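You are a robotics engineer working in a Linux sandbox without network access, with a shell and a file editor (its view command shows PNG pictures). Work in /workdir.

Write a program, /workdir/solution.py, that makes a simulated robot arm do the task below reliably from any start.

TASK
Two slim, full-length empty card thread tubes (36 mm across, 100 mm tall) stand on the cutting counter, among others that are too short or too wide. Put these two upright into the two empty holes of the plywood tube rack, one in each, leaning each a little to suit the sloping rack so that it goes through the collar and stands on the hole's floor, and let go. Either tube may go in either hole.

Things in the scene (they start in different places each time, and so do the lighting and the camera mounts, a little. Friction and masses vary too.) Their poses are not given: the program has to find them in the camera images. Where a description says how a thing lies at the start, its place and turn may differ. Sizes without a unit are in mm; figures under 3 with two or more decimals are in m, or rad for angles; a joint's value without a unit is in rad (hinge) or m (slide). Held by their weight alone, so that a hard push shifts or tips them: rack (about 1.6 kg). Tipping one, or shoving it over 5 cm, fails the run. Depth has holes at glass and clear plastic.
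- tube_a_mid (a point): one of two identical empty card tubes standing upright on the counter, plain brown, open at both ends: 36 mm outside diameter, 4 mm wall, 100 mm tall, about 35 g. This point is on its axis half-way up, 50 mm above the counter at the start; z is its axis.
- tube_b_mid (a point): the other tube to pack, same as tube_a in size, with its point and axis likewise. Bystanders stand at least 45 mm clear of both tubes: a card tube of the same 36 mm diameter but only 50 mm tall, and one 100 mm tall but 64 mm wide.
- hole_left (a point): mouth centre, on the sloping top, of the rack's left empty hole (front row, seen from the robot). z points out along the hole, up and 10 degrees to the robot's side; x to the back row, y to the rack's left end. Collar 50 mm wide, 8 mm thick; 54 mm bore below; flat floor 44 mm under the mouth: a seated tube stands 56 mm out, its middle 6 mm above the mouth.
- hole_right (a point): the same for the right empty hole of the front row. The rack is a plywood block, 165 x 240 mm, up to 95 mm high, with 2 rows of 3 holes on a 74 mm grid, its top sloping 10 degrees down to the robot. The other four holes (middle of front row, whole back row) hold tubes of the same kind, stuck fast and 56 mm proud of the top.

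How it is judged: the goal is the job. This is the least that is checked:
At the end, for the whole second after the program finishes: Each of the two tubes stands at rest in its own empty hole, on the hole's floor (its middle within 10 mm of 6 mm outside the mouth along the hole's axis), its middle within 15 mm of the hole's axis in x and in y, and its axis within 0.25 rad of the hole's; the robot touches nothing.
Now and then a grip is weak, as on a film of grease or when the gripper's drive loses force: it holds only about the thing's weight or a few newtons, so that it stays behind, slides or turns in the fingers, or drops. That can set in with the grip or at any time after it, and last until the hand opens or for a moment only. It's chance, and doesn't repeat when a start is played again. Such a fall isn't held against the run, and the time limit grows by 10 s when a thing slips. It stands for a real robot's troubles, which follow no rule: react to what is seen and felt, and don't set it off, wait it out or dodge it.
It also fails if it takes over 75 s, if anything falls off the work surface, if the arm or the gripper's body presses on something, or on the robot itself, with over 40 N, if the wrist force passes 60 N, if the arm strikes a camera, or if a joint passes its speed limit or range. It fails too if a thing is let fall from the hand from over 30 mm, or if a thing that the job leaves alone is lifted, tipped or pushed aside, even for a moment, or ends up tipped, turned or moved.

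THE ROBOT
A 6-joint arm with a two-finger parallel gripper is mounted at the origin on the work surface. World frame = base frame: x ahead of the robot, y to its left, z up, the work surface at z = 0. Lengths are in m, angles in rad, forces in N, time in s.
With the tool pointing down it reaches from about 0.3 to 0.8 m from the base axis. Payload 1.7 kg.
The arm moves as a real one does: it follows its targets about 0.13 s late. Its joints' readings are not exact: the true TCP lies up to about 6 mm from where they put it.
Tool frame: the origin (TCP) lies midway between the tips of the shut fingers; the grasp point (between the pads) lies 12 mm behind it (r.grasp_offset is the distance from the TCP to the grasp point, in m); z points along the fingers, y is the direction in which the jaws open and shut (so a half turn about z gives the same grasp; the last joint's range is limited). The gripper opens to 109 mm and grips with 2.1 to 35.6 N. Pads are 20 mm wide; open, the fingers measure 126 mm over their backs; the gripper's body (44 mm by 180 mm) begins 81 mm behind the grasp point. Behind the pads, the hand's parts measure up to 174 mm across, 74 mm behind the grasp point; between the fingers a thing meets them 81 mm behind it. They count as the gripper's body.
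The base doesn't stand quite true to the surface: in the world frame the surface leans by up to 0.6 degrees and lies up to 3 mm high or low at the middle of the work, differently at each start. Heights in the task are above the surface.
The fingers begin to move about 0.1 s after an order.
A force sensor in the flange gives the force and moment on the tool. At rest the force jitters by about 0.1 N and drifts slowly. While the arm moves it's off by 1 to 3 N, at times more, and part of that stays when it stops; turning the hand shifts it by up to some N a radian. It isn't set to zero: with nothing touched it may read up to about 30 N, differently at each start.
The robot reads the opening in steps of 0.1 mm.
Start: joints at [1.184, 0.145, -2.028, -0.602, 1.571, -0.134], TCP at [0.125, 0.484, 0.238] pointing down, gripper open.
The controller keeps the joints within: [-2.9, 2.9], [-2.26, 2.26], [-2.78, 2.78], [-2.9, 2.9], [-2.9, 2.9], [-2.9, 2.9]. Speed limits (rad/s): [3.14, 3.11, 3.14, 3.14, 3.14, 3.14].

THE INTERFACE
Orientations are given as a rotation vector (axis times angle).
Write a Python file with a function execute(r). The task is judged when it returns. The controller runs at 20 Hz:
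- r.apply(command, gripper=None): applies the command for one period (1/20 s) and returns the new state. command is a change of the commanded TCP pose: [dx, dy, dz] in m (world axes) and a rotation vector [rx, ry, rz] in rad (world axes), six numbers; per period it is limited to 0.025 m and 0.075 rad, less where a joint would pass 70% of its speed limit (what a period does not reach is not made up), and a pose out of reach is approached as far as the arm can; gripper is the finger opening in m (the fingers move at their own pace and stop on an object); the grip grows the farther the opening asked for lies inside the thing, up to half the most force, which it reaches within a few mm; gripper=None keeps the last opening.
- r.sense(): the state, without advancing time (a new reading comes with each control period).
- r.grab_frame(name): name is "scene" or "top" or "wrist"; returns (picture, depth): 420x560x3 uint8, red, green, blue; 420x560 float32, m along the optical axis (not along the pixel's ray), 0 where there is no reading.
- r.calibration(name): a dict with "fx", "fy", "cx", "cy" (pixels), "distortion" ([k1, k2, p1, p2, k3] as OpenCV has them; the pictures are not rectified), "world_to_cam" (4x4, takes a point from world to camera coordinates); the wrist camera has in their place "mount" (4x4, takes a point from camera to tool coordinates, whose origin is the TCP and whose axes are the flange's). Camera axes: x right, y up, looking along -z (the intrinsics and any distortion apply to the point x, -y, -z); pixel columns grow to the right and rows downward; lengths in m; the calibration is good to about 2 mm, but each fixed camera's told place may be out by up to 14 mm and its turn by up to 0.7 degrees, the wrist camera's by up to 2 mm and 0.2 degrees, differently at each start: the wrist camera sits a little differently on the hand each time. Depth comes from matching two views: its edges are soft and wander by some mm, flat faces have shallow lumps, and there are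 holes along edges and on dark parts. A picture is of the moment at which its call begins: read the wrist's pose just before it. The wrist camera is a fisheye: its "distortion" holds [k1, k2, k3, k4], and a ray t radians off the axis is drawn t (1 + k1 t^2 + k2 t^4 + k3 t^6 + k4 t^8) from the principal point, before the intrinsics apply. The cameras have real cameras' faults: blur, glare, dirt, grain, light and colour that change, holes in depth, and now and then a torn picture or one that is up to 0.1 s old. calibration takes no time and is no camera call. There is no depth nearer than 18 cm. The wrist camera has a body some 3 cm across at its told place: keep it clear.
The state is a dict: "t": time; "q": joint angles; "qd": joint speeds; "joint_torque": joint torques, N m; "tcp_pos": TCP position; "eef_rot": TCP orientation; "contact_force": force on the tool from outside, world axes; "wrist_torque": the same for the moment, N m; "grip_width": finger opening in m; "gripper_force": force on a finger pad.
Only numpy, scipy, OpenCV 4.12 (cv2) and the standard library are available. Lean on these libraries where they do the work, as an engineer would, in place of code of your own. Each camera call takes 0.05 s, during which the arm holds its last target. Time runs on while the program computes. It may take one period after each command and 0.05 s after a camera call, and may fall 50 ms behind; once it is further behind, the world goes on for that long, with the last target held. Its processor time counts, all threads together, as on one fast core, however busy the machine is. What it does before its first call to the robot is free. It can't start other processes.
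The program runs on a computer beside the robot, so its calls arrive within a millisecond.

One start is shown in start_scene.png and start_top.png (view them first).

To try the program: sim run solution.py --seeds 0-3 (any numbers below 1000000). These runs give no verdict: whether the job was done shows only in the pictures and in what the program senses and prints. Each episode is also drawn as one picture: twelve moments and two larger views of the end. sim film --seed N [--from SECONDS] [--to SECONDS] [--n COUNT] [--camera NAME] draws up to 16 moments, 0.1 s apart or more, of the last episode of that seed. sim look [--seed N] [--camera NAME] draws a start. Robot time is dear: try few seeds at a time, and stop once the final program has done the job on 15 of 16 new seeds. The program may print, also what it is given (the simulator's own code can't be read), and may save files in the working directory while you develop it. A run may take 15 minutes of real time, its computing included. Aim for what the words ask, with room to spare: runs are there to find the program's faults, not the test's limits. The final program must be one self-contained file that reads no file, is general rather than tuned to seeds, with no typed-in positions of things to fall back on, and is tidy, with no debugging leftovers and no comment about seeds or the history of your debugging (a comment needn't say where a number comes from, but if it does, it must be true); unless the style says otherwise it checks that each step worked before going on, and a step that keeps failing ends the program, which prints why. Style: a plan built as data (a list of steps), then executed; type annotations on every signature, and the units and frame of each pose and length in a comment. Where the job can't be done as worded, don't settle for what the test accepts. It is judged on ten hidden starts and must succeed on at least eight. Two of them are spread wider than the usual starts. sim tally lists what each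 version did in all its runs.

View /workdir/start_scene.png

View /workdir/start_top.png

```bash
cd /workdir; ls -la; sim --help; sim run --help; sim look --help; sim film --help; nproc; python3 -c "import cv2,scipy,numpy;print(cv2.__version__,scipy.__version__,numpy.__version__)"; python3 -c "import matplotlib"
```

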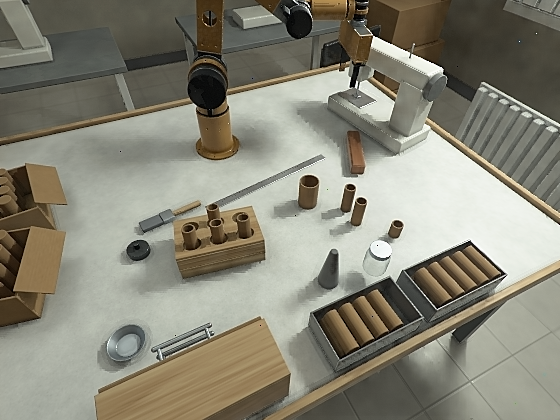

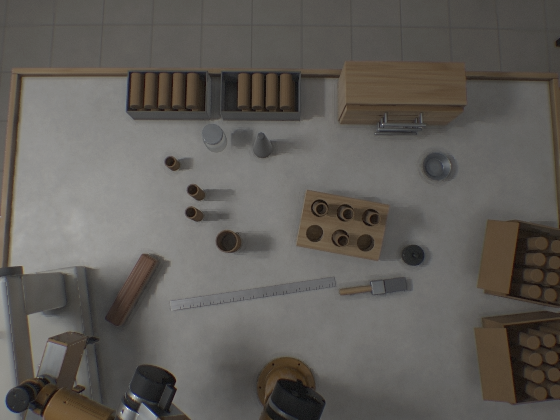

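```text
total 636
drwxr-xr-x  3 agent agent   4096 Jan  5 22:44 .
drwxr-xr-x 23 root  root    4096 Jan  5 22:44 ..
drwxr-xr-x  2 agent agent   4096 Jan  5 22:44 pics
-rw-r--r--  1 agent agent 353253 Jan  1  1970 start_scene.png
-rw-r--r--  1 agent agent 279447 Jan  1  1970 start_top.png
usage: sim [-h] {run,look,film,tally} ...

positional arguments:
  {run,look,film,tally}

options:
  -h, --help            show this help message and exit
usage: sim run [-h] [--seeds SEEDS] [--film] program

positional arguments:
  program

options:
  -h, --help     show this help message and exit
  --seeds SEEDS
  --film
usage: sim look [-h] [--seed SEED] [--camera CAMERA]

options:
  -h, --help       show this help message and exit
  --seed SEED
  --camera CAMERA
usage: sim film [-h] [--seed SEED] [--from START] [--to STOP] [--n N]
                [--camera CAMERA]

options:
  -h, --help       show this help message and exit
  --seed SEED
  --from START
  --to STOP
  --n N
  --camera CAMERA
4
4.12.0 1.16.1 2.3.5
Traceback (most recent call last):
  File "<string>", line 1, in <module>
    import matplotlib
ModuleNotFoundError: No module named 'matplotlib'
```

```bash
cd /workdir; for s in 1 2 3 4 5 6; do sim look --seed $s --camera top; done; sim look --seed 1 --camera wrist; ls pics; sim tally
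```

```text
picture: /workdir/pics/look_1.png
picture: /workdir/pics/look_2.png
picture: /workdir/pics/look_3.png
picture: /workdir/pics/look_4.png
picture: /workdir/pics/look_5.png
picture: /workdir/pics/look_6.png
picture: /workdir/pics/look_7.png
look_1.png
look_2.png
look_3.png
look_4.png
look_5.png
look_6.png
look_7.png
no runs yet
```

```bash
cd /workdir; python3 -c "
import cv2,numpy as np
I=[cv2.imread(f'pics/look_{i}.png') for i in range(1,8)]
print([i.shape for i in I])
cv2.imwrite('m.png',np.vstack([np.hstack(I[:3]),np.hstack(I[3:6])]))"
```

View /workdir/m.png

View /workdir/pics/look_7.png

```text
[(420, 560, 3), (420, 560, 3), (420, 560, 3), (420, 560, 3), (420, 560, 3), (420, 560, 3), (420, 560, 3)]
```

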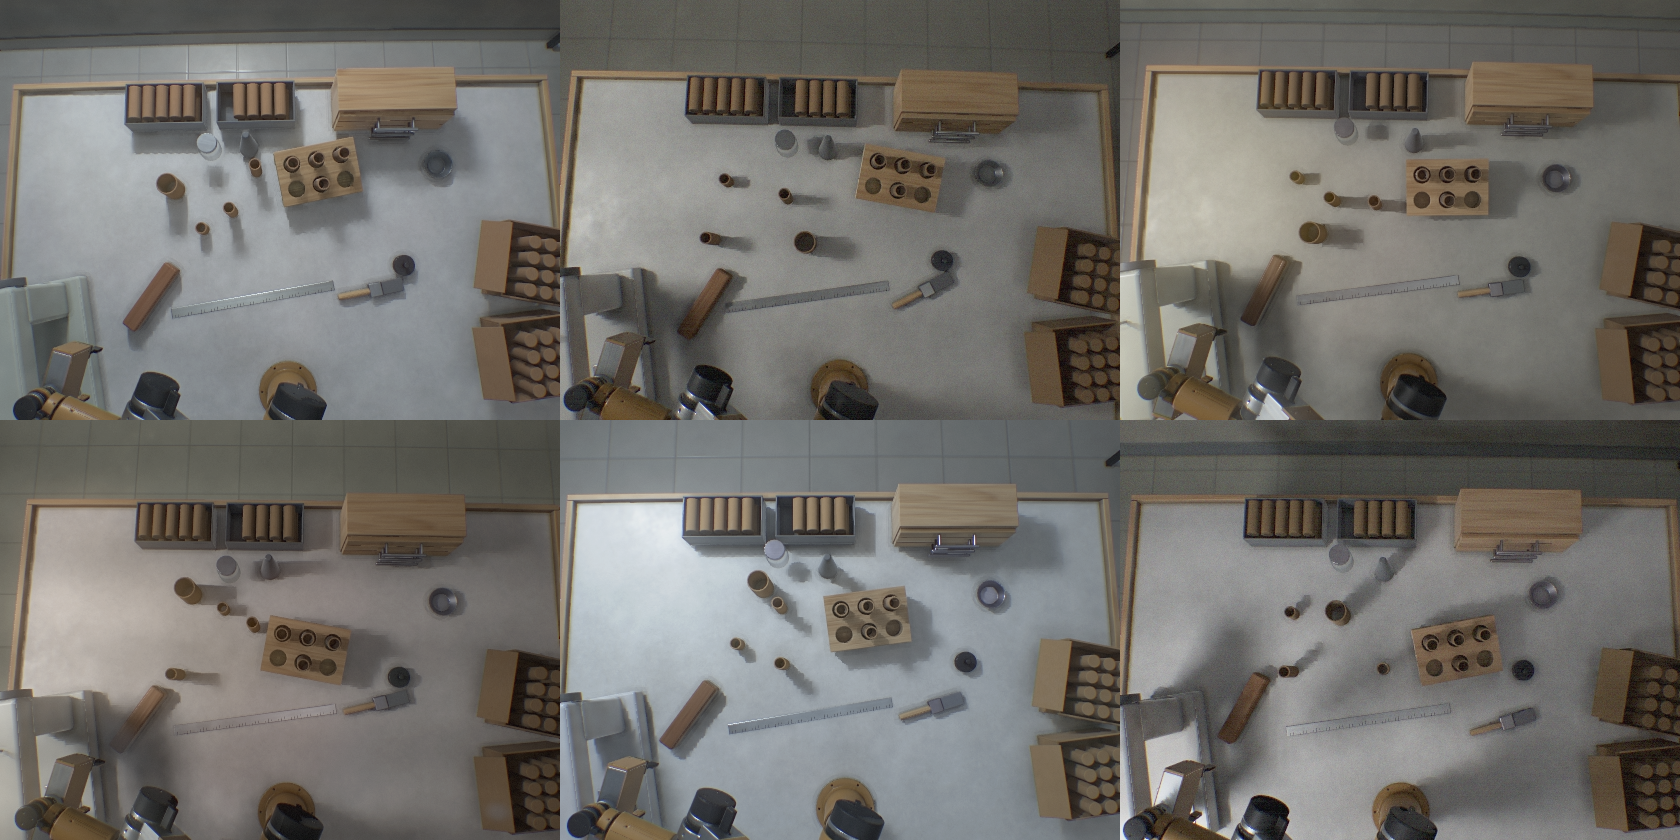

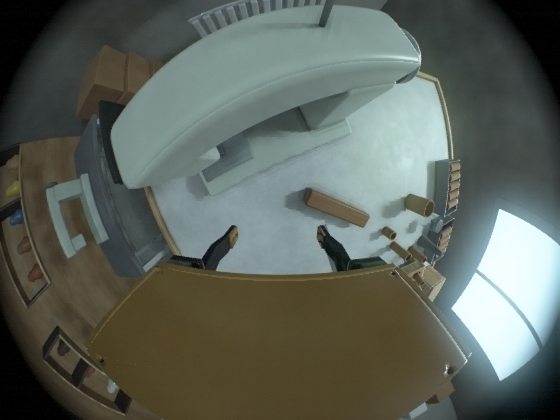

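```bash
cd /workdir; mkdir -p d; cat > p0.py <<'E'
import numpy as np, pickle
def execute(r):
    np.set_printoptions(precision=4,suppress=True)
    print(r.sense(), r.grasp_offset)
    D={}
    for n in ("scene","top","wrist"):
        print(n,r.calibration(n))
        D[n]=(r.calibration(n),r.sense(),[r.grab_frame(n) for i in range(4)])
    pickle.dump(D,open('d/p0.pkl','wb'))
E
sim run p0.py --seeds 4
```

```text
seed 4: ran (1.9 s)
  peaks (forces smoothed over 0.04 s; joint_speed as a share of its limit): {'wrist_N': 0.02, 'joint_speed': 0.0}
  printed:
    {'t': 0.0, 'q': array([ 1.184 ,  0.1456, -2.0291, -0.6019,  1.5708, -0.134 ]), 'qd': array([-0.0001,  0.0003,  0.    , -0.0007, -0.0006,  0.0003]), 'joint_torque': array([ -0.1031, -17.2287,  12.9526,  -3.1726,  -0.012 ,  -0.0066]), 'tcp_pos': array([0.1249, 0.4837, 0.2377]), 'eef_rot': array([ 2.483 ,  1.9231, -0.0027]), 'contact_force': array([-5.8038, -0.7951, -1.5775]), 'wrist_torque': array([-0.0048,  0.1789, -0.0515]), 'gripper_force': 0.0, 'grip_width': 0.108766} 0.0115
    scene {'fx': 346.9375, 'fy': 346.9375, 'cx': 280.8125, 'cy': 219.0375, 'distortion': array([0.0362, 0.    , 0.    , 0.    , 0.    ]), 'world_to_cam': array([[ 0.4347,  0.9005, -0.0137, -0.244 ],
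           [-0.6599,  0.3288,  0.6756,  0.236 ],
           [ 0.6128, -0.2846,  0.7372, -1.3731],
           [ 0.    ,  0.    ,  0.    ,  1.    ]])}
    top {'fx': 405.2241666666667, 'fy': 405.0491666666667, 'cx': 279.6808333333333, 'cy': 214.36499999999998, 'distortion': array([-0.0074, -0.0532, -0.0006,  0.    ,  0.0362]), 'world_to_cam': array([[ 0.0066, -0.9999, -0.0139,  0.0269],
           [ 0.9934,  0.005 ,  0.1148, -0.52  ],
           [-0.1147, -0.0146,  0.9933, -1.2006],
           [ 0.    ,  0.    ,  0.    ,  1.    ]])}
    wrist {'fx': 133.4375, 'fy': 133.17499999999998, 'cx': 280.375, 'cy': 207.44375, 'distortion': array([ 0.1013, -0.0175,  0.    ,  0.    ]), 'mount': array([[-0.0001,  0.9562,  0.2927,  0.081 ],
           [ 1.    , -0.0001,  0.0006,  0.0033],
           [ 0.0006,  0.2927, -0.9562, -0.1634],
           [ 0.    ,  0.    ,  0.    ,  1.    ]])}
1 run
```

```bash
cd /workdir; cat > geo.py <<'E'
import numpy as np, cv2
from scipy.spatial.transform import Rotation as Rot
def rays(c):
    K=np.array([[c['fx'],0,c['cx']],[0,c['fy'],c['cy']],[0,0,1]])
    u,v=np.meshgrid(np.arange(560.),np.arange(420.))
    if 'mount' in c:
        x=(u-c['cx'])/c['fx'];y=(v-c['cy'])/c['fy'];rd=np.hypot(x,y)+1e-9
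        t=np.linspace(0,1.5,500);k=c['distortion']
        th=np.interp(rd,t*(1+k[0]*t**2+k[1]*t**4+k[2]*t**6+k[3]*t**8),t)
        n=np.stack([x,y],-1)*(np.tan(th)/rd)[...,None]
    else:
        n=cv2.undistortPoints(np.stack([u,v],-1).reshape(-1,1,2),K,c['distortion']).reshape(420,560,2)
    return np.stack([n[...,0],-n[...,1],-np.ones_like(u)],-1)
def pose(c,s):
    if 'mount' in c:
        T=np.eye(4);T[:3,:3]=Rot.from_rotvec(s['eef_rot']).as_matrix();T[:3,3]=s['tcp_pos'];return T@c['mount']
    return np.linalg.inv(c['world_to_cam'])
def cloud(c,s,d):
    T=pose(c,s);return (rays(c)*d[...,None])@T[:3,:3].T+T[:3,3]
def col(z,ok,lo=-.01,hi=.16):
    im=cv2.applyColorMap((np.clip((z-lo)/(hi-lo),0,1)*255).astype(np.uint8),cv2.COLORMAP_TURBO);im[~ok]=0;return im
E
python3 -c "
from geo import *
import pickle
D=pickle.load(open('d/p0.pkl','rb'))
rows=[]
for n,sl in (('top',np.s_[100:300,140:400]),('scene',np.s_[130:330,160:420])):
    c,s,F=D[n];im,d=F[0];P=cloud(c,s,d)
    rows.append(np.hstack([im[...,::-1][sl],col(P[...,2],d>0)[sl]]))
    print(np.median(np.abs(F[0][1]-F[1][1])[sl]))
cv2.imwrite('m.png',cv2.resize(np.vstack(rows),None,fx=3,fy=3,interpolation=0))
"
```

View /workdir/m.png

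```text
0.003258288
0.002240777
```

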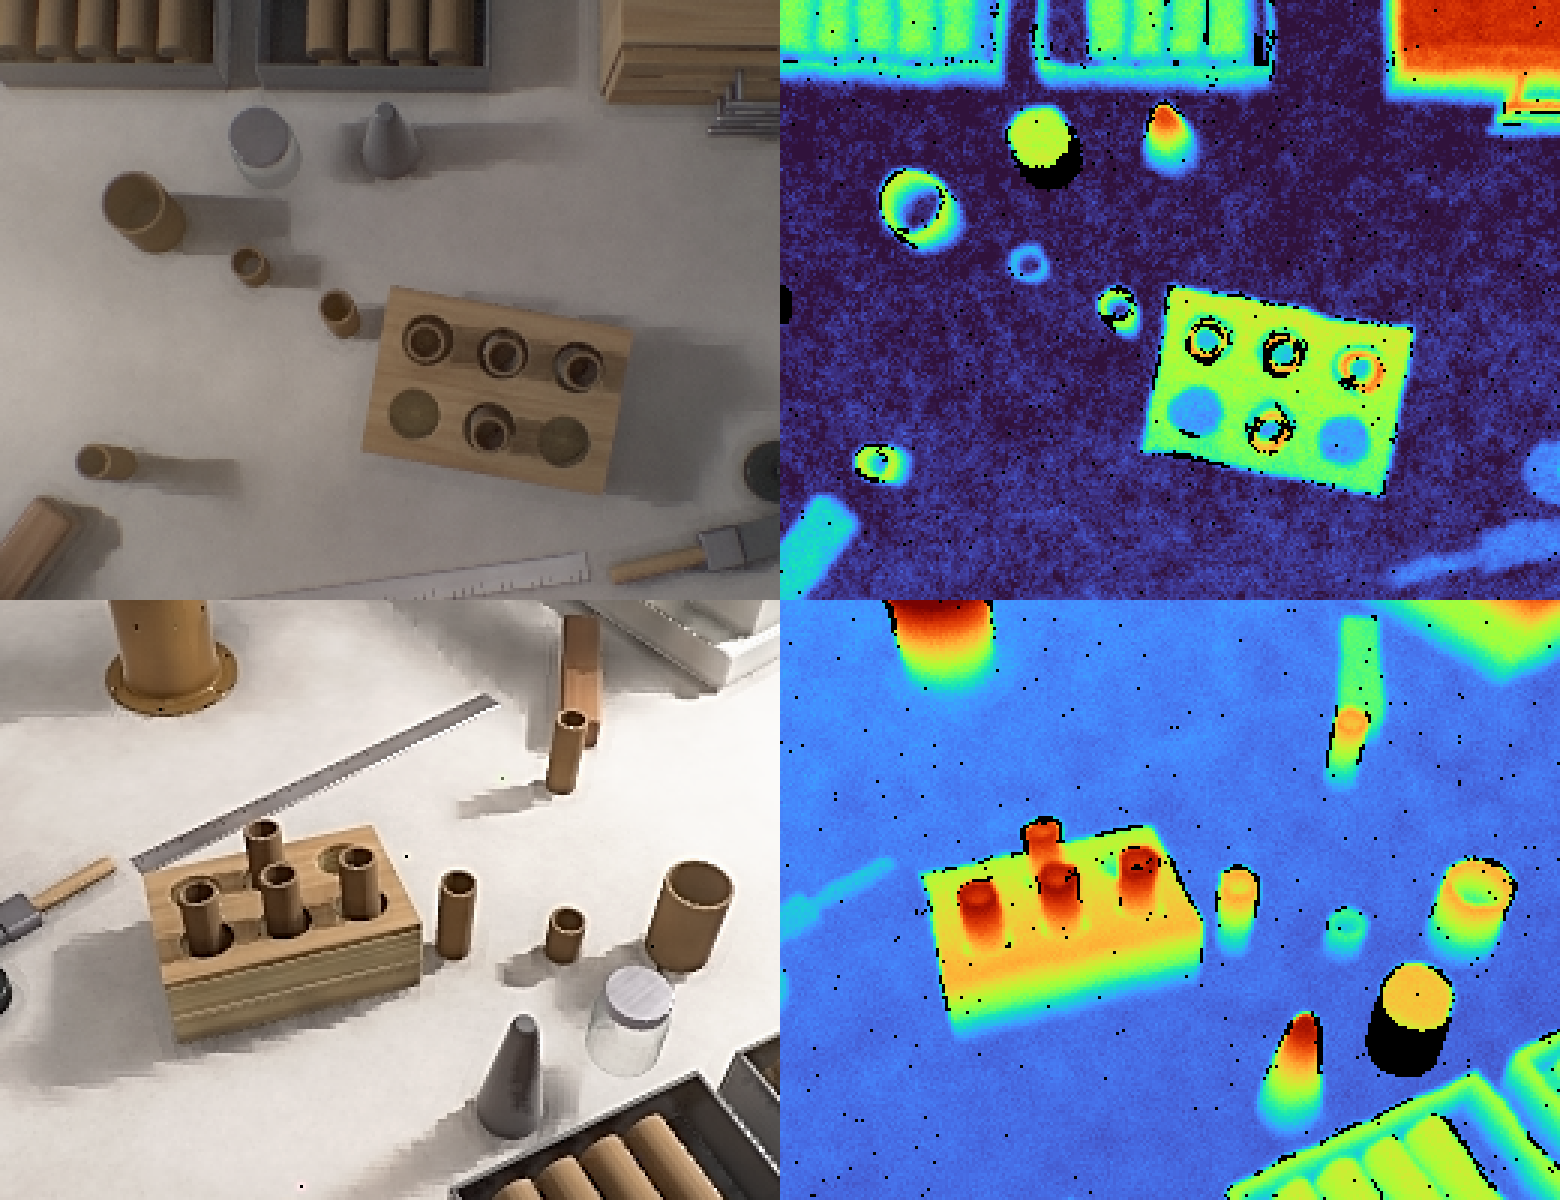

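```bash
cd /workdir; python3 -c "
from geo import *
import pickle
D=pickle.load(open('d/p0.pkl','rb'))
c,s,F=D['top'];P=cloud(c,s,F[0][1])
for u,v in ((878,462),(1115,303),(1195,410),(1343,440),(1163,115)):
    u=(u-780)//3+140;v=v//3+100
    Q=P[v-5:v+6,u-5:u+6].reshape(-1,3);Q=Q[Q[:,2]<.3];print(np.median(Q,0),Q[:,2].max())
Q=P[260:340,0:90].reshape(-1,3);Q=Q[(Q[:,2]<.9)&(Q[:,2]>.1)];print(Q.min(0),Q.max(0))
"
cat > p1.py <<'E'
import numpy as np, pickle
from scipy.spatial.transform import Rotation as Rot
L=[];V=[]
def down(yaw,pitch=0,roll=0): return Rot.from_euler('z',yaw)*Rot.from_euler('y',pitch)*Rot.from_euler('x',np.pi+roll)
def execute(r):
    s=r.sense();cur=[s['tcp_pos'].copy(),Rot.from_rotvec(s['eef_rot'])]
    def go(p,R,g=None):
        p=np.array(p);d=p-cur[0];w=(R*cur[1].inv()).as_rotvec()
        n=int(max(np.linalg.norm(d)/.012,np.linalg.norm(w)/.04,6))
        k=np.diff((1-np.cos(np.linspace(0,np.pi,n+1)))/2)
        for a in list(k)+[0]*8: L.append(r.apply(np.r_[d,w]*a,g))
        cur[:]=p,R; s=L[-1]
        print(round(s['t'],2),(s['tcp_pos']-p).round(4),(Rot.from_rotvec(s['eef_rot'])*R.inv()).as_rotvec().round(4),s['q'].round(2),s['contact_force'].round(2),s['grip_width'])
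    def snap(): V.append((r.sense(),[r.grab_frame('wrist') for i in range(3)],r.grab_frame('scene')))
    go([.15,.46,.33],cur[1])
    go([.42,.2,.26],down(.3));snap()
    go([.36,.30,.16],down(.3));snap()
    go([.38,.32,.13],down(.3),.07);snap()
    go([.52,.09,.15],down(1.4),.05);snap()
    go([.52,.09,.15],down(-1.),.036);snap()
    go([.40,-.04,.26],down(-.15),0);snap()
    go([.38,-.04,.18],down(-.15,-.17),.109);snap()
    go([.42,0,.28],down(-.15,-.8));snap()
    go([.42,0,.28],down(0,.5,.5));snap()
    pickle.dump((L,V,r.calibration('wrist')),open('d/p1.pkl','wb'))
E
sim run p1.py --seeds 4
```

```text
[0.39720224 0.34850161 0.07100098] 0.09063310918442369
[0.56003128 0.11821935 0.04768377] 0.0817974869846283
[0.45428706 0.03461264 0.02603959] 0.04540706109831971
[ 0.42497388 -0.11347382  0.02602251] 0.03498889939126748
[0.72970953 0.06591915 0.11131476] 0.13494630967114474
[0.17262758 0.44411188 0.10004542] [0.35132121 0.71616151 0.4024847 ]
seed 4: ran (18.22 s, 0.12 s of it while the program computed)
  peaks (forces smoothed over 0.04 s; joint_speed as a share of its limit): {'wrist_N': 1.97, 'joint_speed': 0.7}
  printed:
    0.8 [-0.0007  0.0002 -0.0001] [ 0.0007 -0.0002  0.0009] [ 1.12 -0.01 -1.85 -0.27  1.57 -0.2 ] [-4.52 -0.09 -1.45] 0.108766
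    2.75 [-0.0002  0.0004  0.0011] [ 0.0006 -0.002   0.0003] [ 0.3   0.01 -2.08 -0.53  1.57  0.  ] [-6.18  2.97 -1.33] 0.108766
    3.95 [0.0013 0.     0.0005] [ 0.0002 -0.0017 -0.002 ] [ 0.55  0.25 -2.26 -0.94  1.57  0.25] [-5.75  2.69 -1.53] 0.108766
    4.85 [-0.0002  0.0001  0.0011] [ 0.0005 -0.0022 -0.0001] [ 0.57  0.39 -2.21 -1.03  1.57  0.27] [-5.4   2.04 -1.03] 0.069972
    6.8 [0.0005 0.0012 0.0016] [ 0.0015 -0.0033  0.0011] [ 0.05  0.4  -2.08 -0.91  1.57 -1.35] [-4.55 -0.39 -1.13] 0.049980000000000004
    10.4 [ 0.0006 -0.0003  0.0011] [-0.0015 -0.0016 -0.0015] [ 0.04  0.4  -2.08 -0.9   1.57  1.05] [-2.69  5.01 -1.23] 0.036057
    12.05 [0.0006 0.001  0.0001] [-0.0006  0.0003  0.0012] [-0.26 -0.17 -2.25 -0.51  1.57 -0.11] [-4.15  3.29 -1.35] 0.000476
    12.95 [ 0.007 -0.     0.022] [ 0.0064  0.0437 -0.0003] [-0.29 -0.07 -2.56 -1.04  1.59 -0.13] [-5.56  3.31 -1.96] 0.08782200000000001
    14.3 [ 0.0095 -0.0038  0.0165] [ 0.012   0.0854 -0.0012] [-0.17  0.24 -2.77 -2.16  1.58 -0.02] [-5.25  3.53 -4.26] 0.108766
    16.6 [ 0.0078 -0.0024  0.0144] [-0.022   0.001   0.0261] [-0.32  0.21 -1.48  0.49  1.87 -0.31] [-3.25  2.48 -0.33] 0.108766
seed 4 drawn, picture: /workdir/pics/film_2_4.png
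1 run
```

```bash
cd /workdir; python3 -c "
from geo import *
import pickle
L,V,c=pickle.load(open('d/p1.pkl','rb'))
sl=np.s_[90:300,140:420]
rows=[]
for s,F,_ in V[:8]:
    im,d=F[0];P=cloud(c,s,d)
    rows.append(np.hstack([im[...,::-1][sl],col(P[...,2],d>0)[sl]]))
cv2.imwrite('m.png',cv2.resize(np.vstack(rows[:3]),None,fx=3,fy=3,interpolation=0))
cv2.imwrite('m2.png',cv2.resize(np.vstack(rows[4:7]),None,fx=3,fy=3,interpolation=0))
"
```

View /workdir/m.png

View /workdir/m2.png

View /workdir/pics/film_2_4.png

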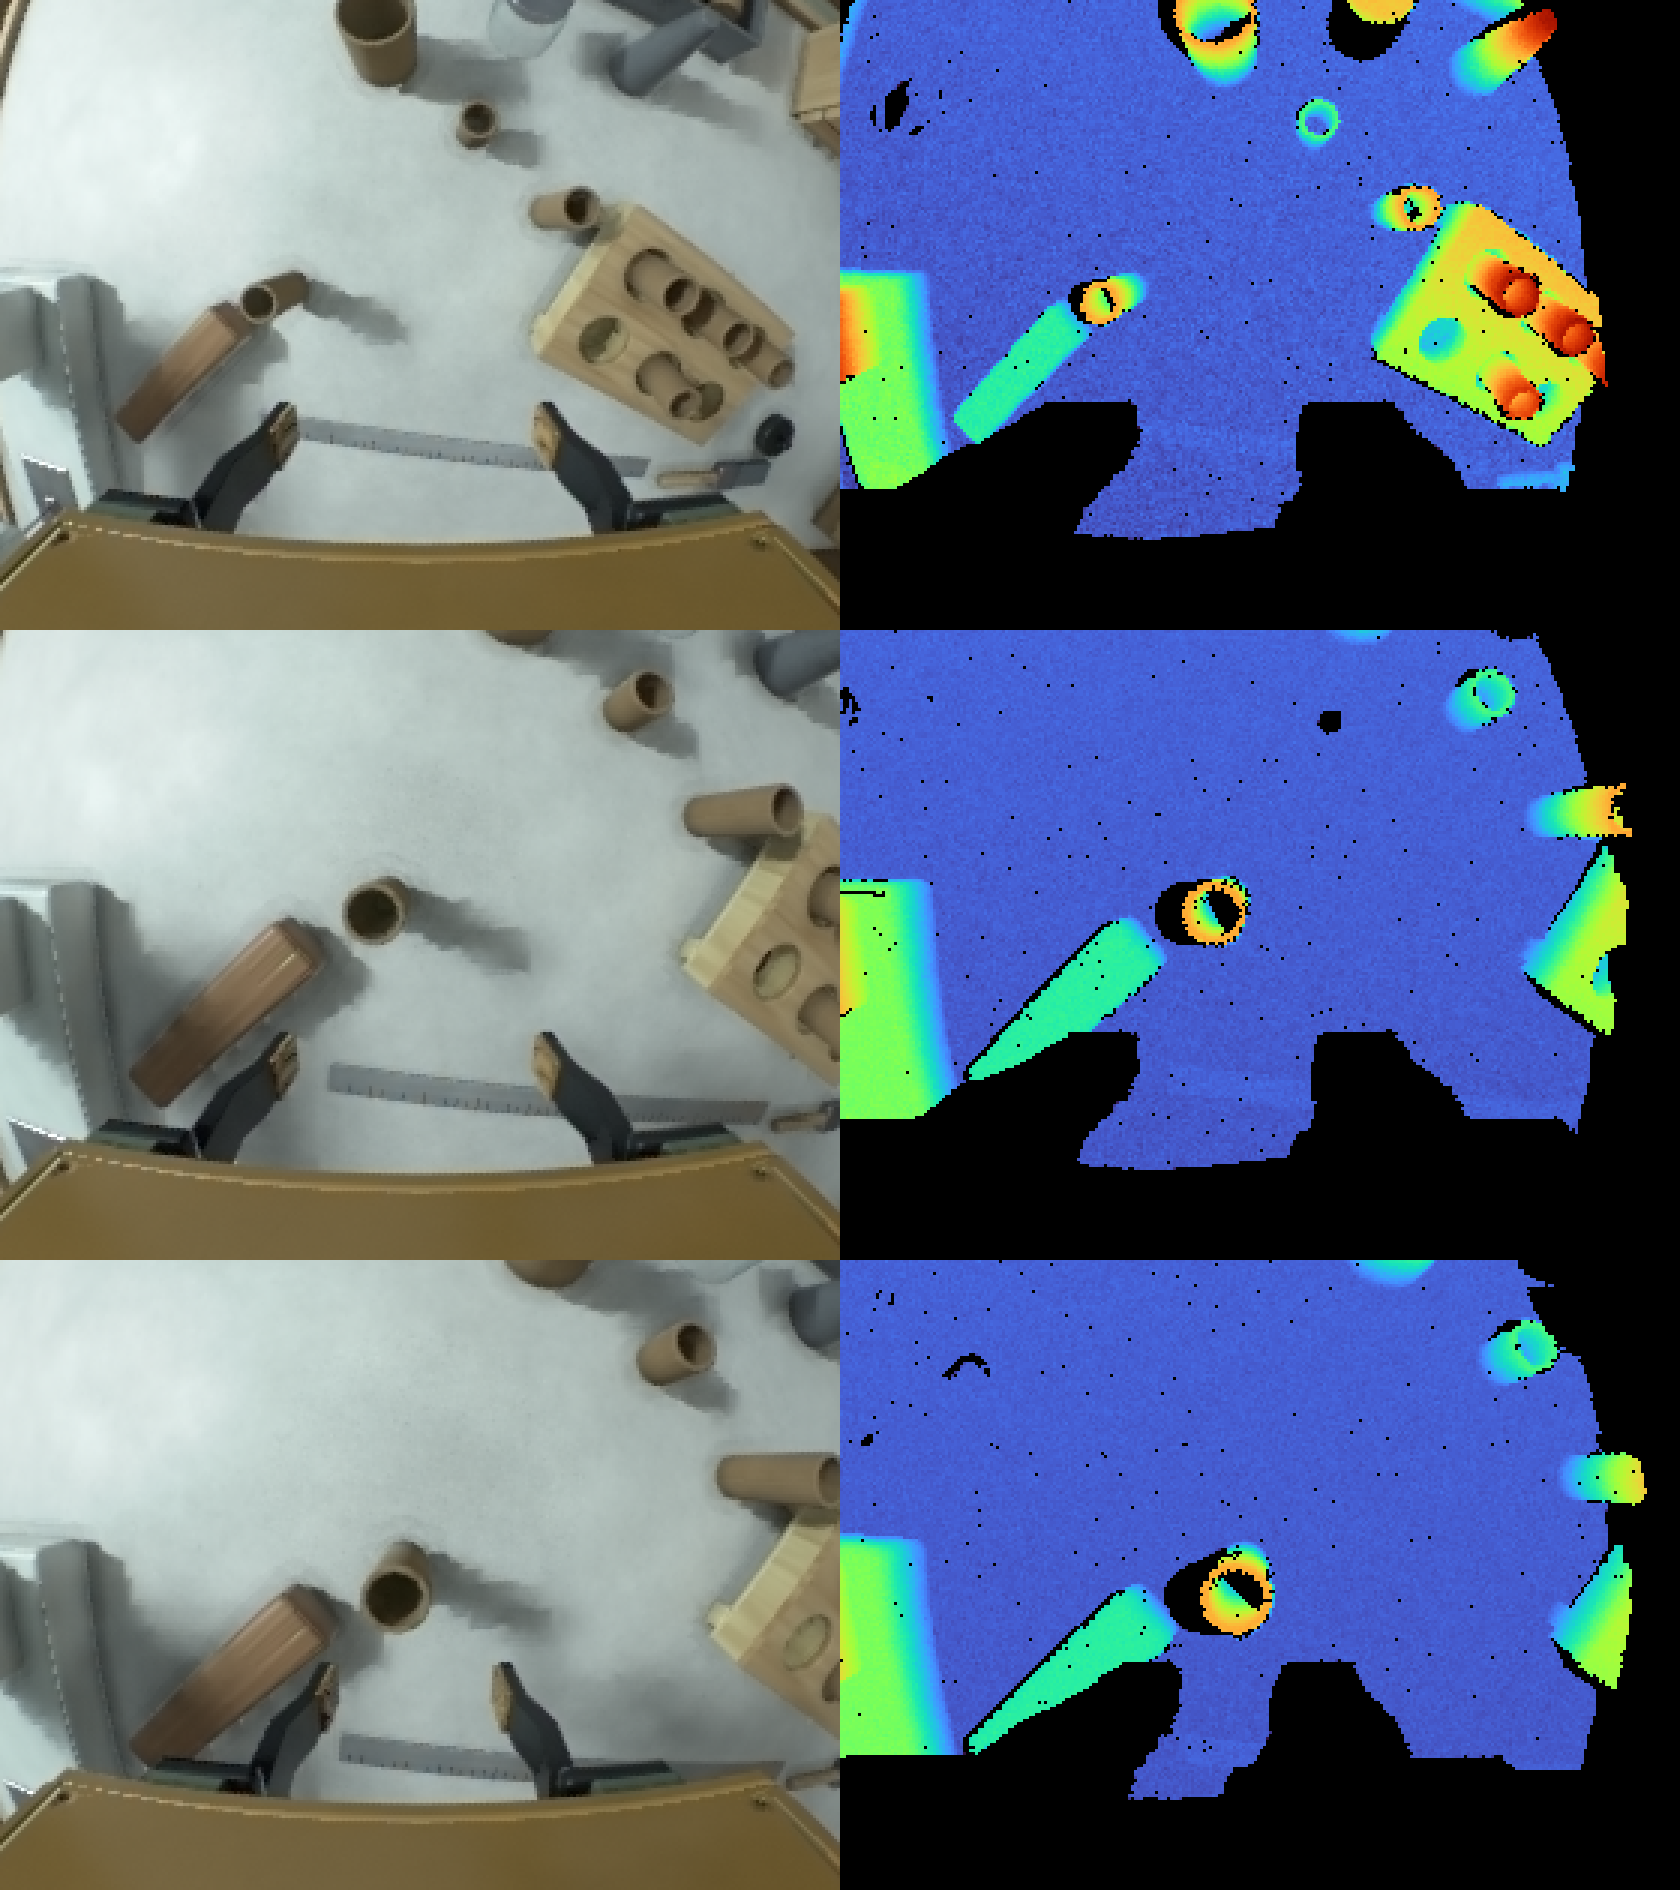

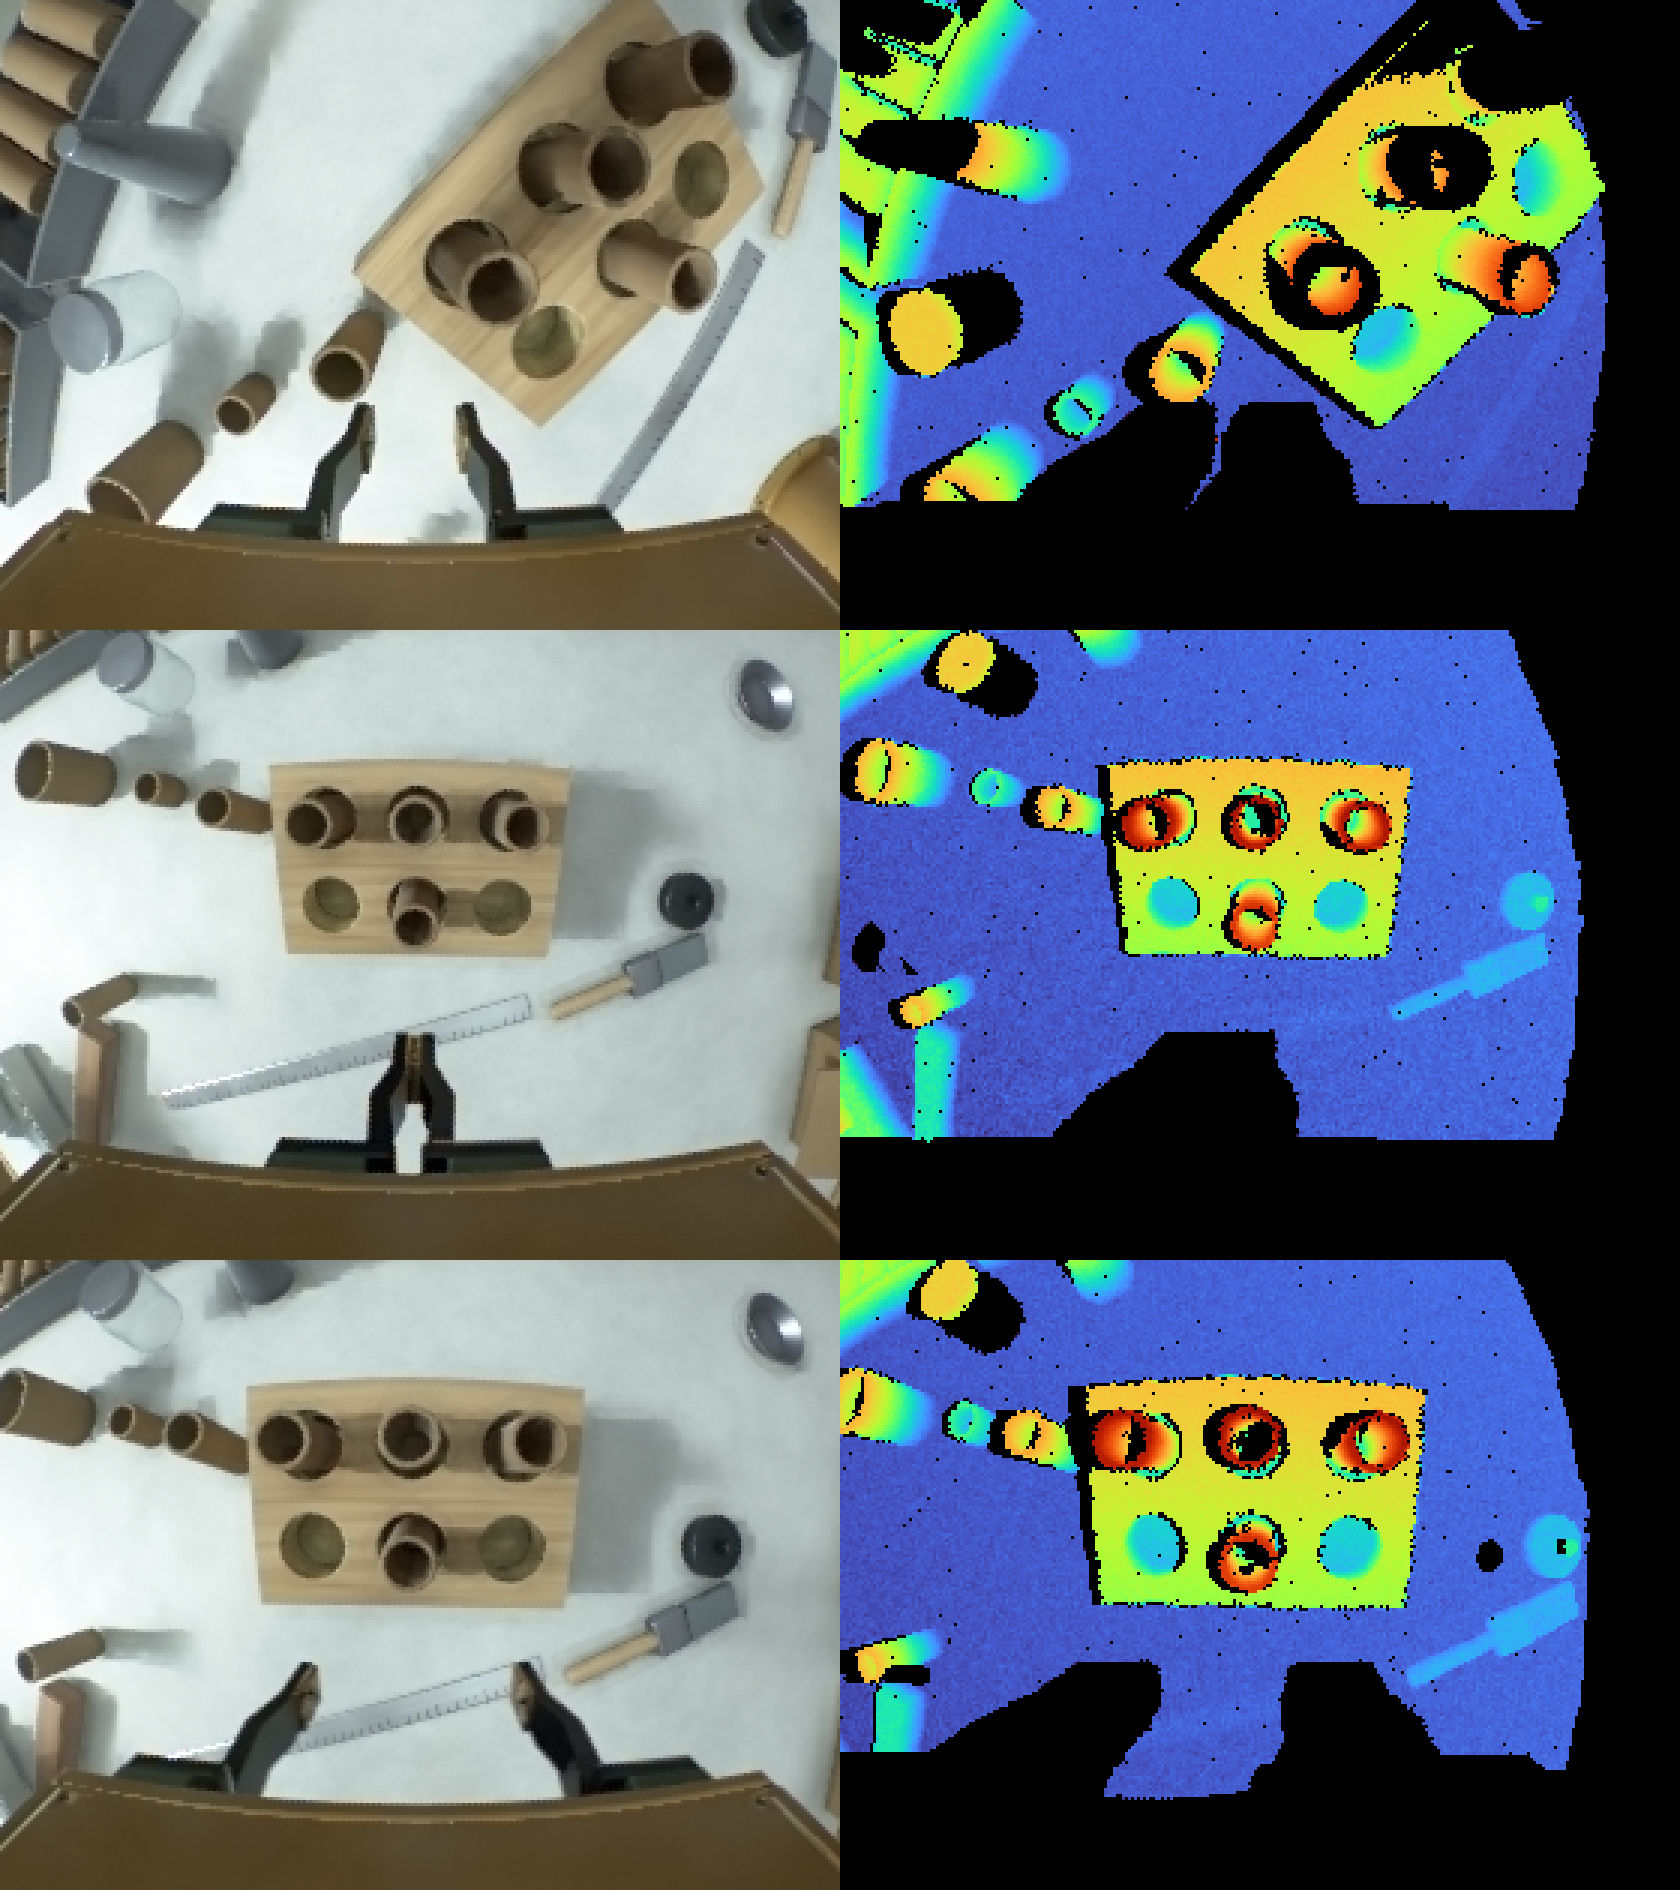

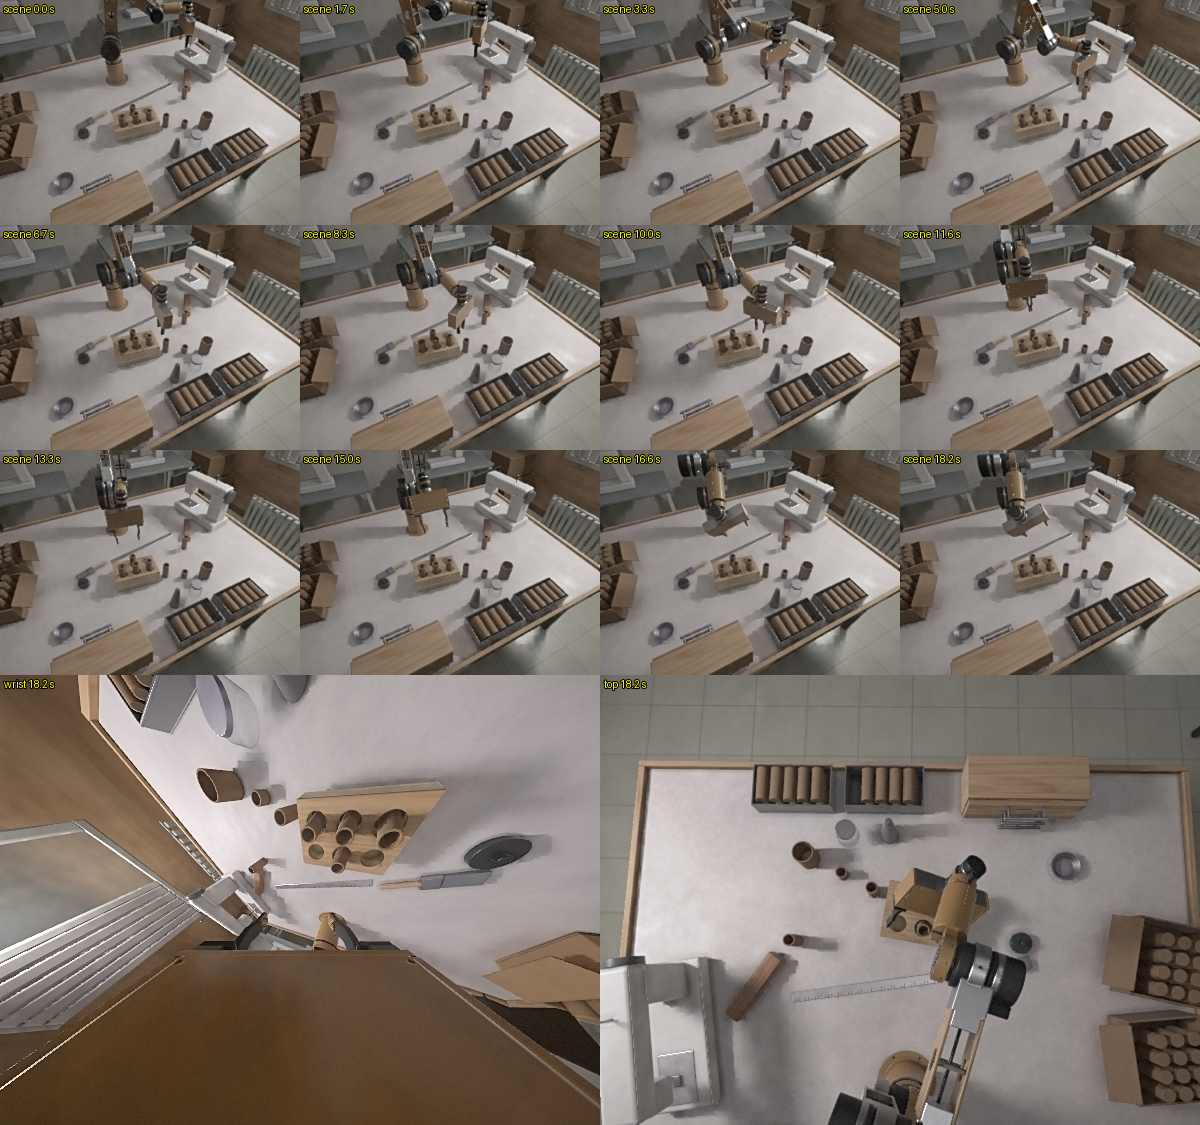

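```bash
cd /workdir; cat > fit.py <<'E'
from geo import *
import pickle
from scipy.optimize import least_squares
np.set_printoptions(precision=4,suppress=True,linewidth=150)
L,V,c=pickle.load(open('d/p1.pkl','rb'))
def R(a,t): return Rot.from_euler(a,t).as_matrix()
def fk(q,p,sg):
    h,a2,a3,d4,a5,d6=p
    R1=R('z',q[0]);R2=R1@R('y',q[1]);R3=R2@R('y',-q[2]);R4=R3@R('y',q[3])
    R5=R4@R('z',sg*(q[4]-np.pi/2))
    R6=R5@np.array([[0,0,1],[0,-1,0],[1,0,0]])@R('z',q[5])
    return np.array([0,0,h])+R2[:,2]*a2+R3[:,2]*a3+R1[:,1]*d4+R4[:,2]*a5+R6[:,2]*d6,R6
for sg in(1,-1):
    def f(p):
        o=[]
        for s in L[::3]:
            x,Rm=fk(s['q'],p,sg);o+=[x-s['tcp_pos'],(Rot.from_matrix(Rm)*Rot.from_rotvec(s['eef_rot']).inv()).as_rotvec()]
        return np.concatenate(o)
    r=least_squares(f,[.2,.4,.4,.06,.1,.3]);print(sg,r.x,np.abs(r.fun).max())
print(np.array([s['contact_force'] for s in L[60:100]]))
print([round(s['grip_width'],4) for s in L[78:95]])
# fingertip pixels
Mi=np.linalg.inv(c['mount'])
def proj(p):
    q=(p@Mi[:3,:3].T+Mi[:3,3])*[1,-1,-1]
    K=np.array([[c['fx'],0,c['cx']],[0,c['fy'],c['cy']],[0,0,1]])
    return cv2.fisheye.projectPoints(q.reshape(-1,1,3),np.zeros(3),np.zeros(3),K,c['distortion'])[0].reshape(-1,2),q[:,2]
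print(proj(np.array([[0,0,0],[.018,0,0],[.018,0,.068],[.018,0,-.032],[-.018,0,-.032]])))
for s,F,_ in V[:3]:
  for im,d in F:
    P=cloud(c,s,d)[d>0];Q=P[(np.hypot(P[:,0]-.397,P[:,1]-.3485)<.04)&(P[:,2]>.09)]
    z=np.percentile(Q[:,2],85);Q=Q[Q[:,2]>z-.006]
    A=np.c_[2*Q[:,:2],np.ones(len(Q))];k=np.linalg.lstsq(A,(Q[:,:2]**2).sum(1))[0]
    T=P[(np.hypot(P[:,0]-.397,P[:,1]-.3485)<.12)&(P[:,2]<.025)]
    print(k[:2],np.sqrt(k[2]+k[0]**2+k[1]**2),z,len(Q),np.median(T[:,2]))
for s,F,_ in V:
    d=F[0][1];P=cloud(c,s,d)[d>0];T=P[(np.abs(P[:,2]-.01)<.015)&(np.linalg.norm(P[:,:2]-s['tcp_pos'][:2],axis=1)<.3)]
    for i in range(3):
        A=np.c_[T[:,:2]-[.45,.1],np.ones(len(T))];k=np.linalg.lstsq(A,T[:,2])[0];e=A@k-T[:,2];T=T[abs(e)<2.5*e.std()]
    print(pose(c,s)[:3,3],k,e.std())
E
python3 fit.py
```

```text
1 [0.2706 0.3608 0.2908 0.0668 0.2038 0.2244] 1.175780028894735e-10
-1 [0.2202 0.3549 0.2808 0.0781 0.2131 0.1739] 0.5015302129440236
[[-4.4563  2.3773 -1.5435]
 [-3.5709  1.7821  0.3671]
 [-3.3557  3.7362 -0.2015]
 [-3.8366  2.6807 -0.7282]
 [-3.1193  1.682  -1.3109]
 [-5.4505  3.3119 -1.9823]
 [-5.673   2.911  -2.3593]
 [-4.4993  4.3025 -1.8956]
 [-5.6293  3.7547 -3.651 ]
 [-5.8248  2.5288 -1.9222]
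 [-5.4183  2.4557 -0.8647]
 [-5.8517  2.3512 -1.2754]
 [-5.609   2.6486 -1.1085]
 [-5.6555  2.8614 -1.9412]
 [-5.7479  2.692  -1.5336]
 [-5.4032  2.232  -1.1893]
 [-5.3368  1.6931 -1.4437]
 [-5.8937  0.7037 -2.0667]
 [-6.6274  1.2918 -1.2012]
 [-6.3121  2.1251 -0.3978]
 [-5.7989  1.7763 -1.4863]
 [-4.4874  2.9609 -2.3479]
 [-5.1172  3.4338 -3.1206]
 [-5.7122  2.7889 -2.4964]
 [-5.0536  2.4062 -1.6516]
 [-5.3279  2.0061 -1.3972]
 [-5.2665  2.3394 -0.976 ]
 [-5.5648  1.5569 -1.2562]
 [-5.4039  2.0416 -1.033 ]
 [-5.53    2.6694 -1.8709]
 [-5.6804  2.8506 -1.6315]
 [-5.6997  2.5442 -1.6196]
 [-5.7646  2.7329 -1.8392]
 [-5.9325  3.6094 -1.5435]
 [-7.1707  2.3708 -2.6781]
 [-6.1174  3.3608 -1.8234]
 [-6.5033  1.9099 -3.1363]
 [-6.0064  2.19   -1.8301]
 [-6.2231  2.8957 -2.2253]
 [-5.3118  3.2658 -1.3656]]
[0.0991, 0.0917, 0.0841, 0.0764, 0.0722, 0.0708, 0.0703, 0.0701, 0.0701, 0.07, 0.07, 0.07, 0.07, 0.0666, 0.0603, 0.0539, 0.0514]
(array([[278.0008, 229.2285],
       [277.9161, 216.8946],
       [278.6027, 203.2827],
       [277.3895, 227.4648],
       [277.6618, 254.4269]]), array([0.18  , 0.1747, 0.2397, 0.1441, 0.1546]))
[0.4075 0.3357] 0.015642189490735963 0.10763317459377558 65 0.008232643558776398
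[0.4077 0.3355] 0.015387561183388802 0.107795609692512 65 0.008226851535561547
[0.4074 0.3356] 0.015420013878632514 0.10755428398424449 65 0.008246788569115704
[0.4067 0.3384] 0.015357612928212954 0.1078492135693681 138 0.00816515316623248
[0.4068 0.3384] 0.015351877197991498 0.1083816959327761 128 0.008267797347047356
[0.4069 0.3383] 0.015403871258428658 0.10816356861300672 128 0.008249588778097144
[0.4066 0.3387] 0.015671821509715873 0.10741278351464106 177 0.007720961506482993
[0.4063 0.3387] 0.015624015529157827 0.10731215992327334 194 0.00754796623295928
[0.4064 0.3386] 0.015550008603202376 0.10704211933724572 176 0.007443731594551362
[0.4978 0.2211 0.4247] [ 0.0056 -0.0025  0.009 ] 0.0017643999184120808
[0.4395 0.3206 0.3241] [0.0055 0.0011 0.0081] 0.001172652778990391
[0.4578 0.3408 0.2947] [0.0055 0.0013 0.0076] 0.0010318873601947642
[0.5369 0.1703 0.3152] [ 0.0039 -0.007   0.007 ] 0.0011439792322000839
[0.5612 0.0199 0.3146] [ 0.0056 -0.0055  0.007 ] 0.0011630572324258235
[ 0.4803 -0.0542  0.4235] [ 0.0033 -0.0086  0.0081] 0.0017702676249350408
[ 0.4457 -0.0522  0.3742] [ 0.0032 -0.0088  0.0075] 0.001454134188451172
[0.3838 0.     0.4731] [ 0.0049 -0.007   0.0072] 0.0023013880068796866
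[ 0.569  -0.0781  0.3816] [ 0.0032 -0.0085  0.0072] 0.0016800700207851612
```

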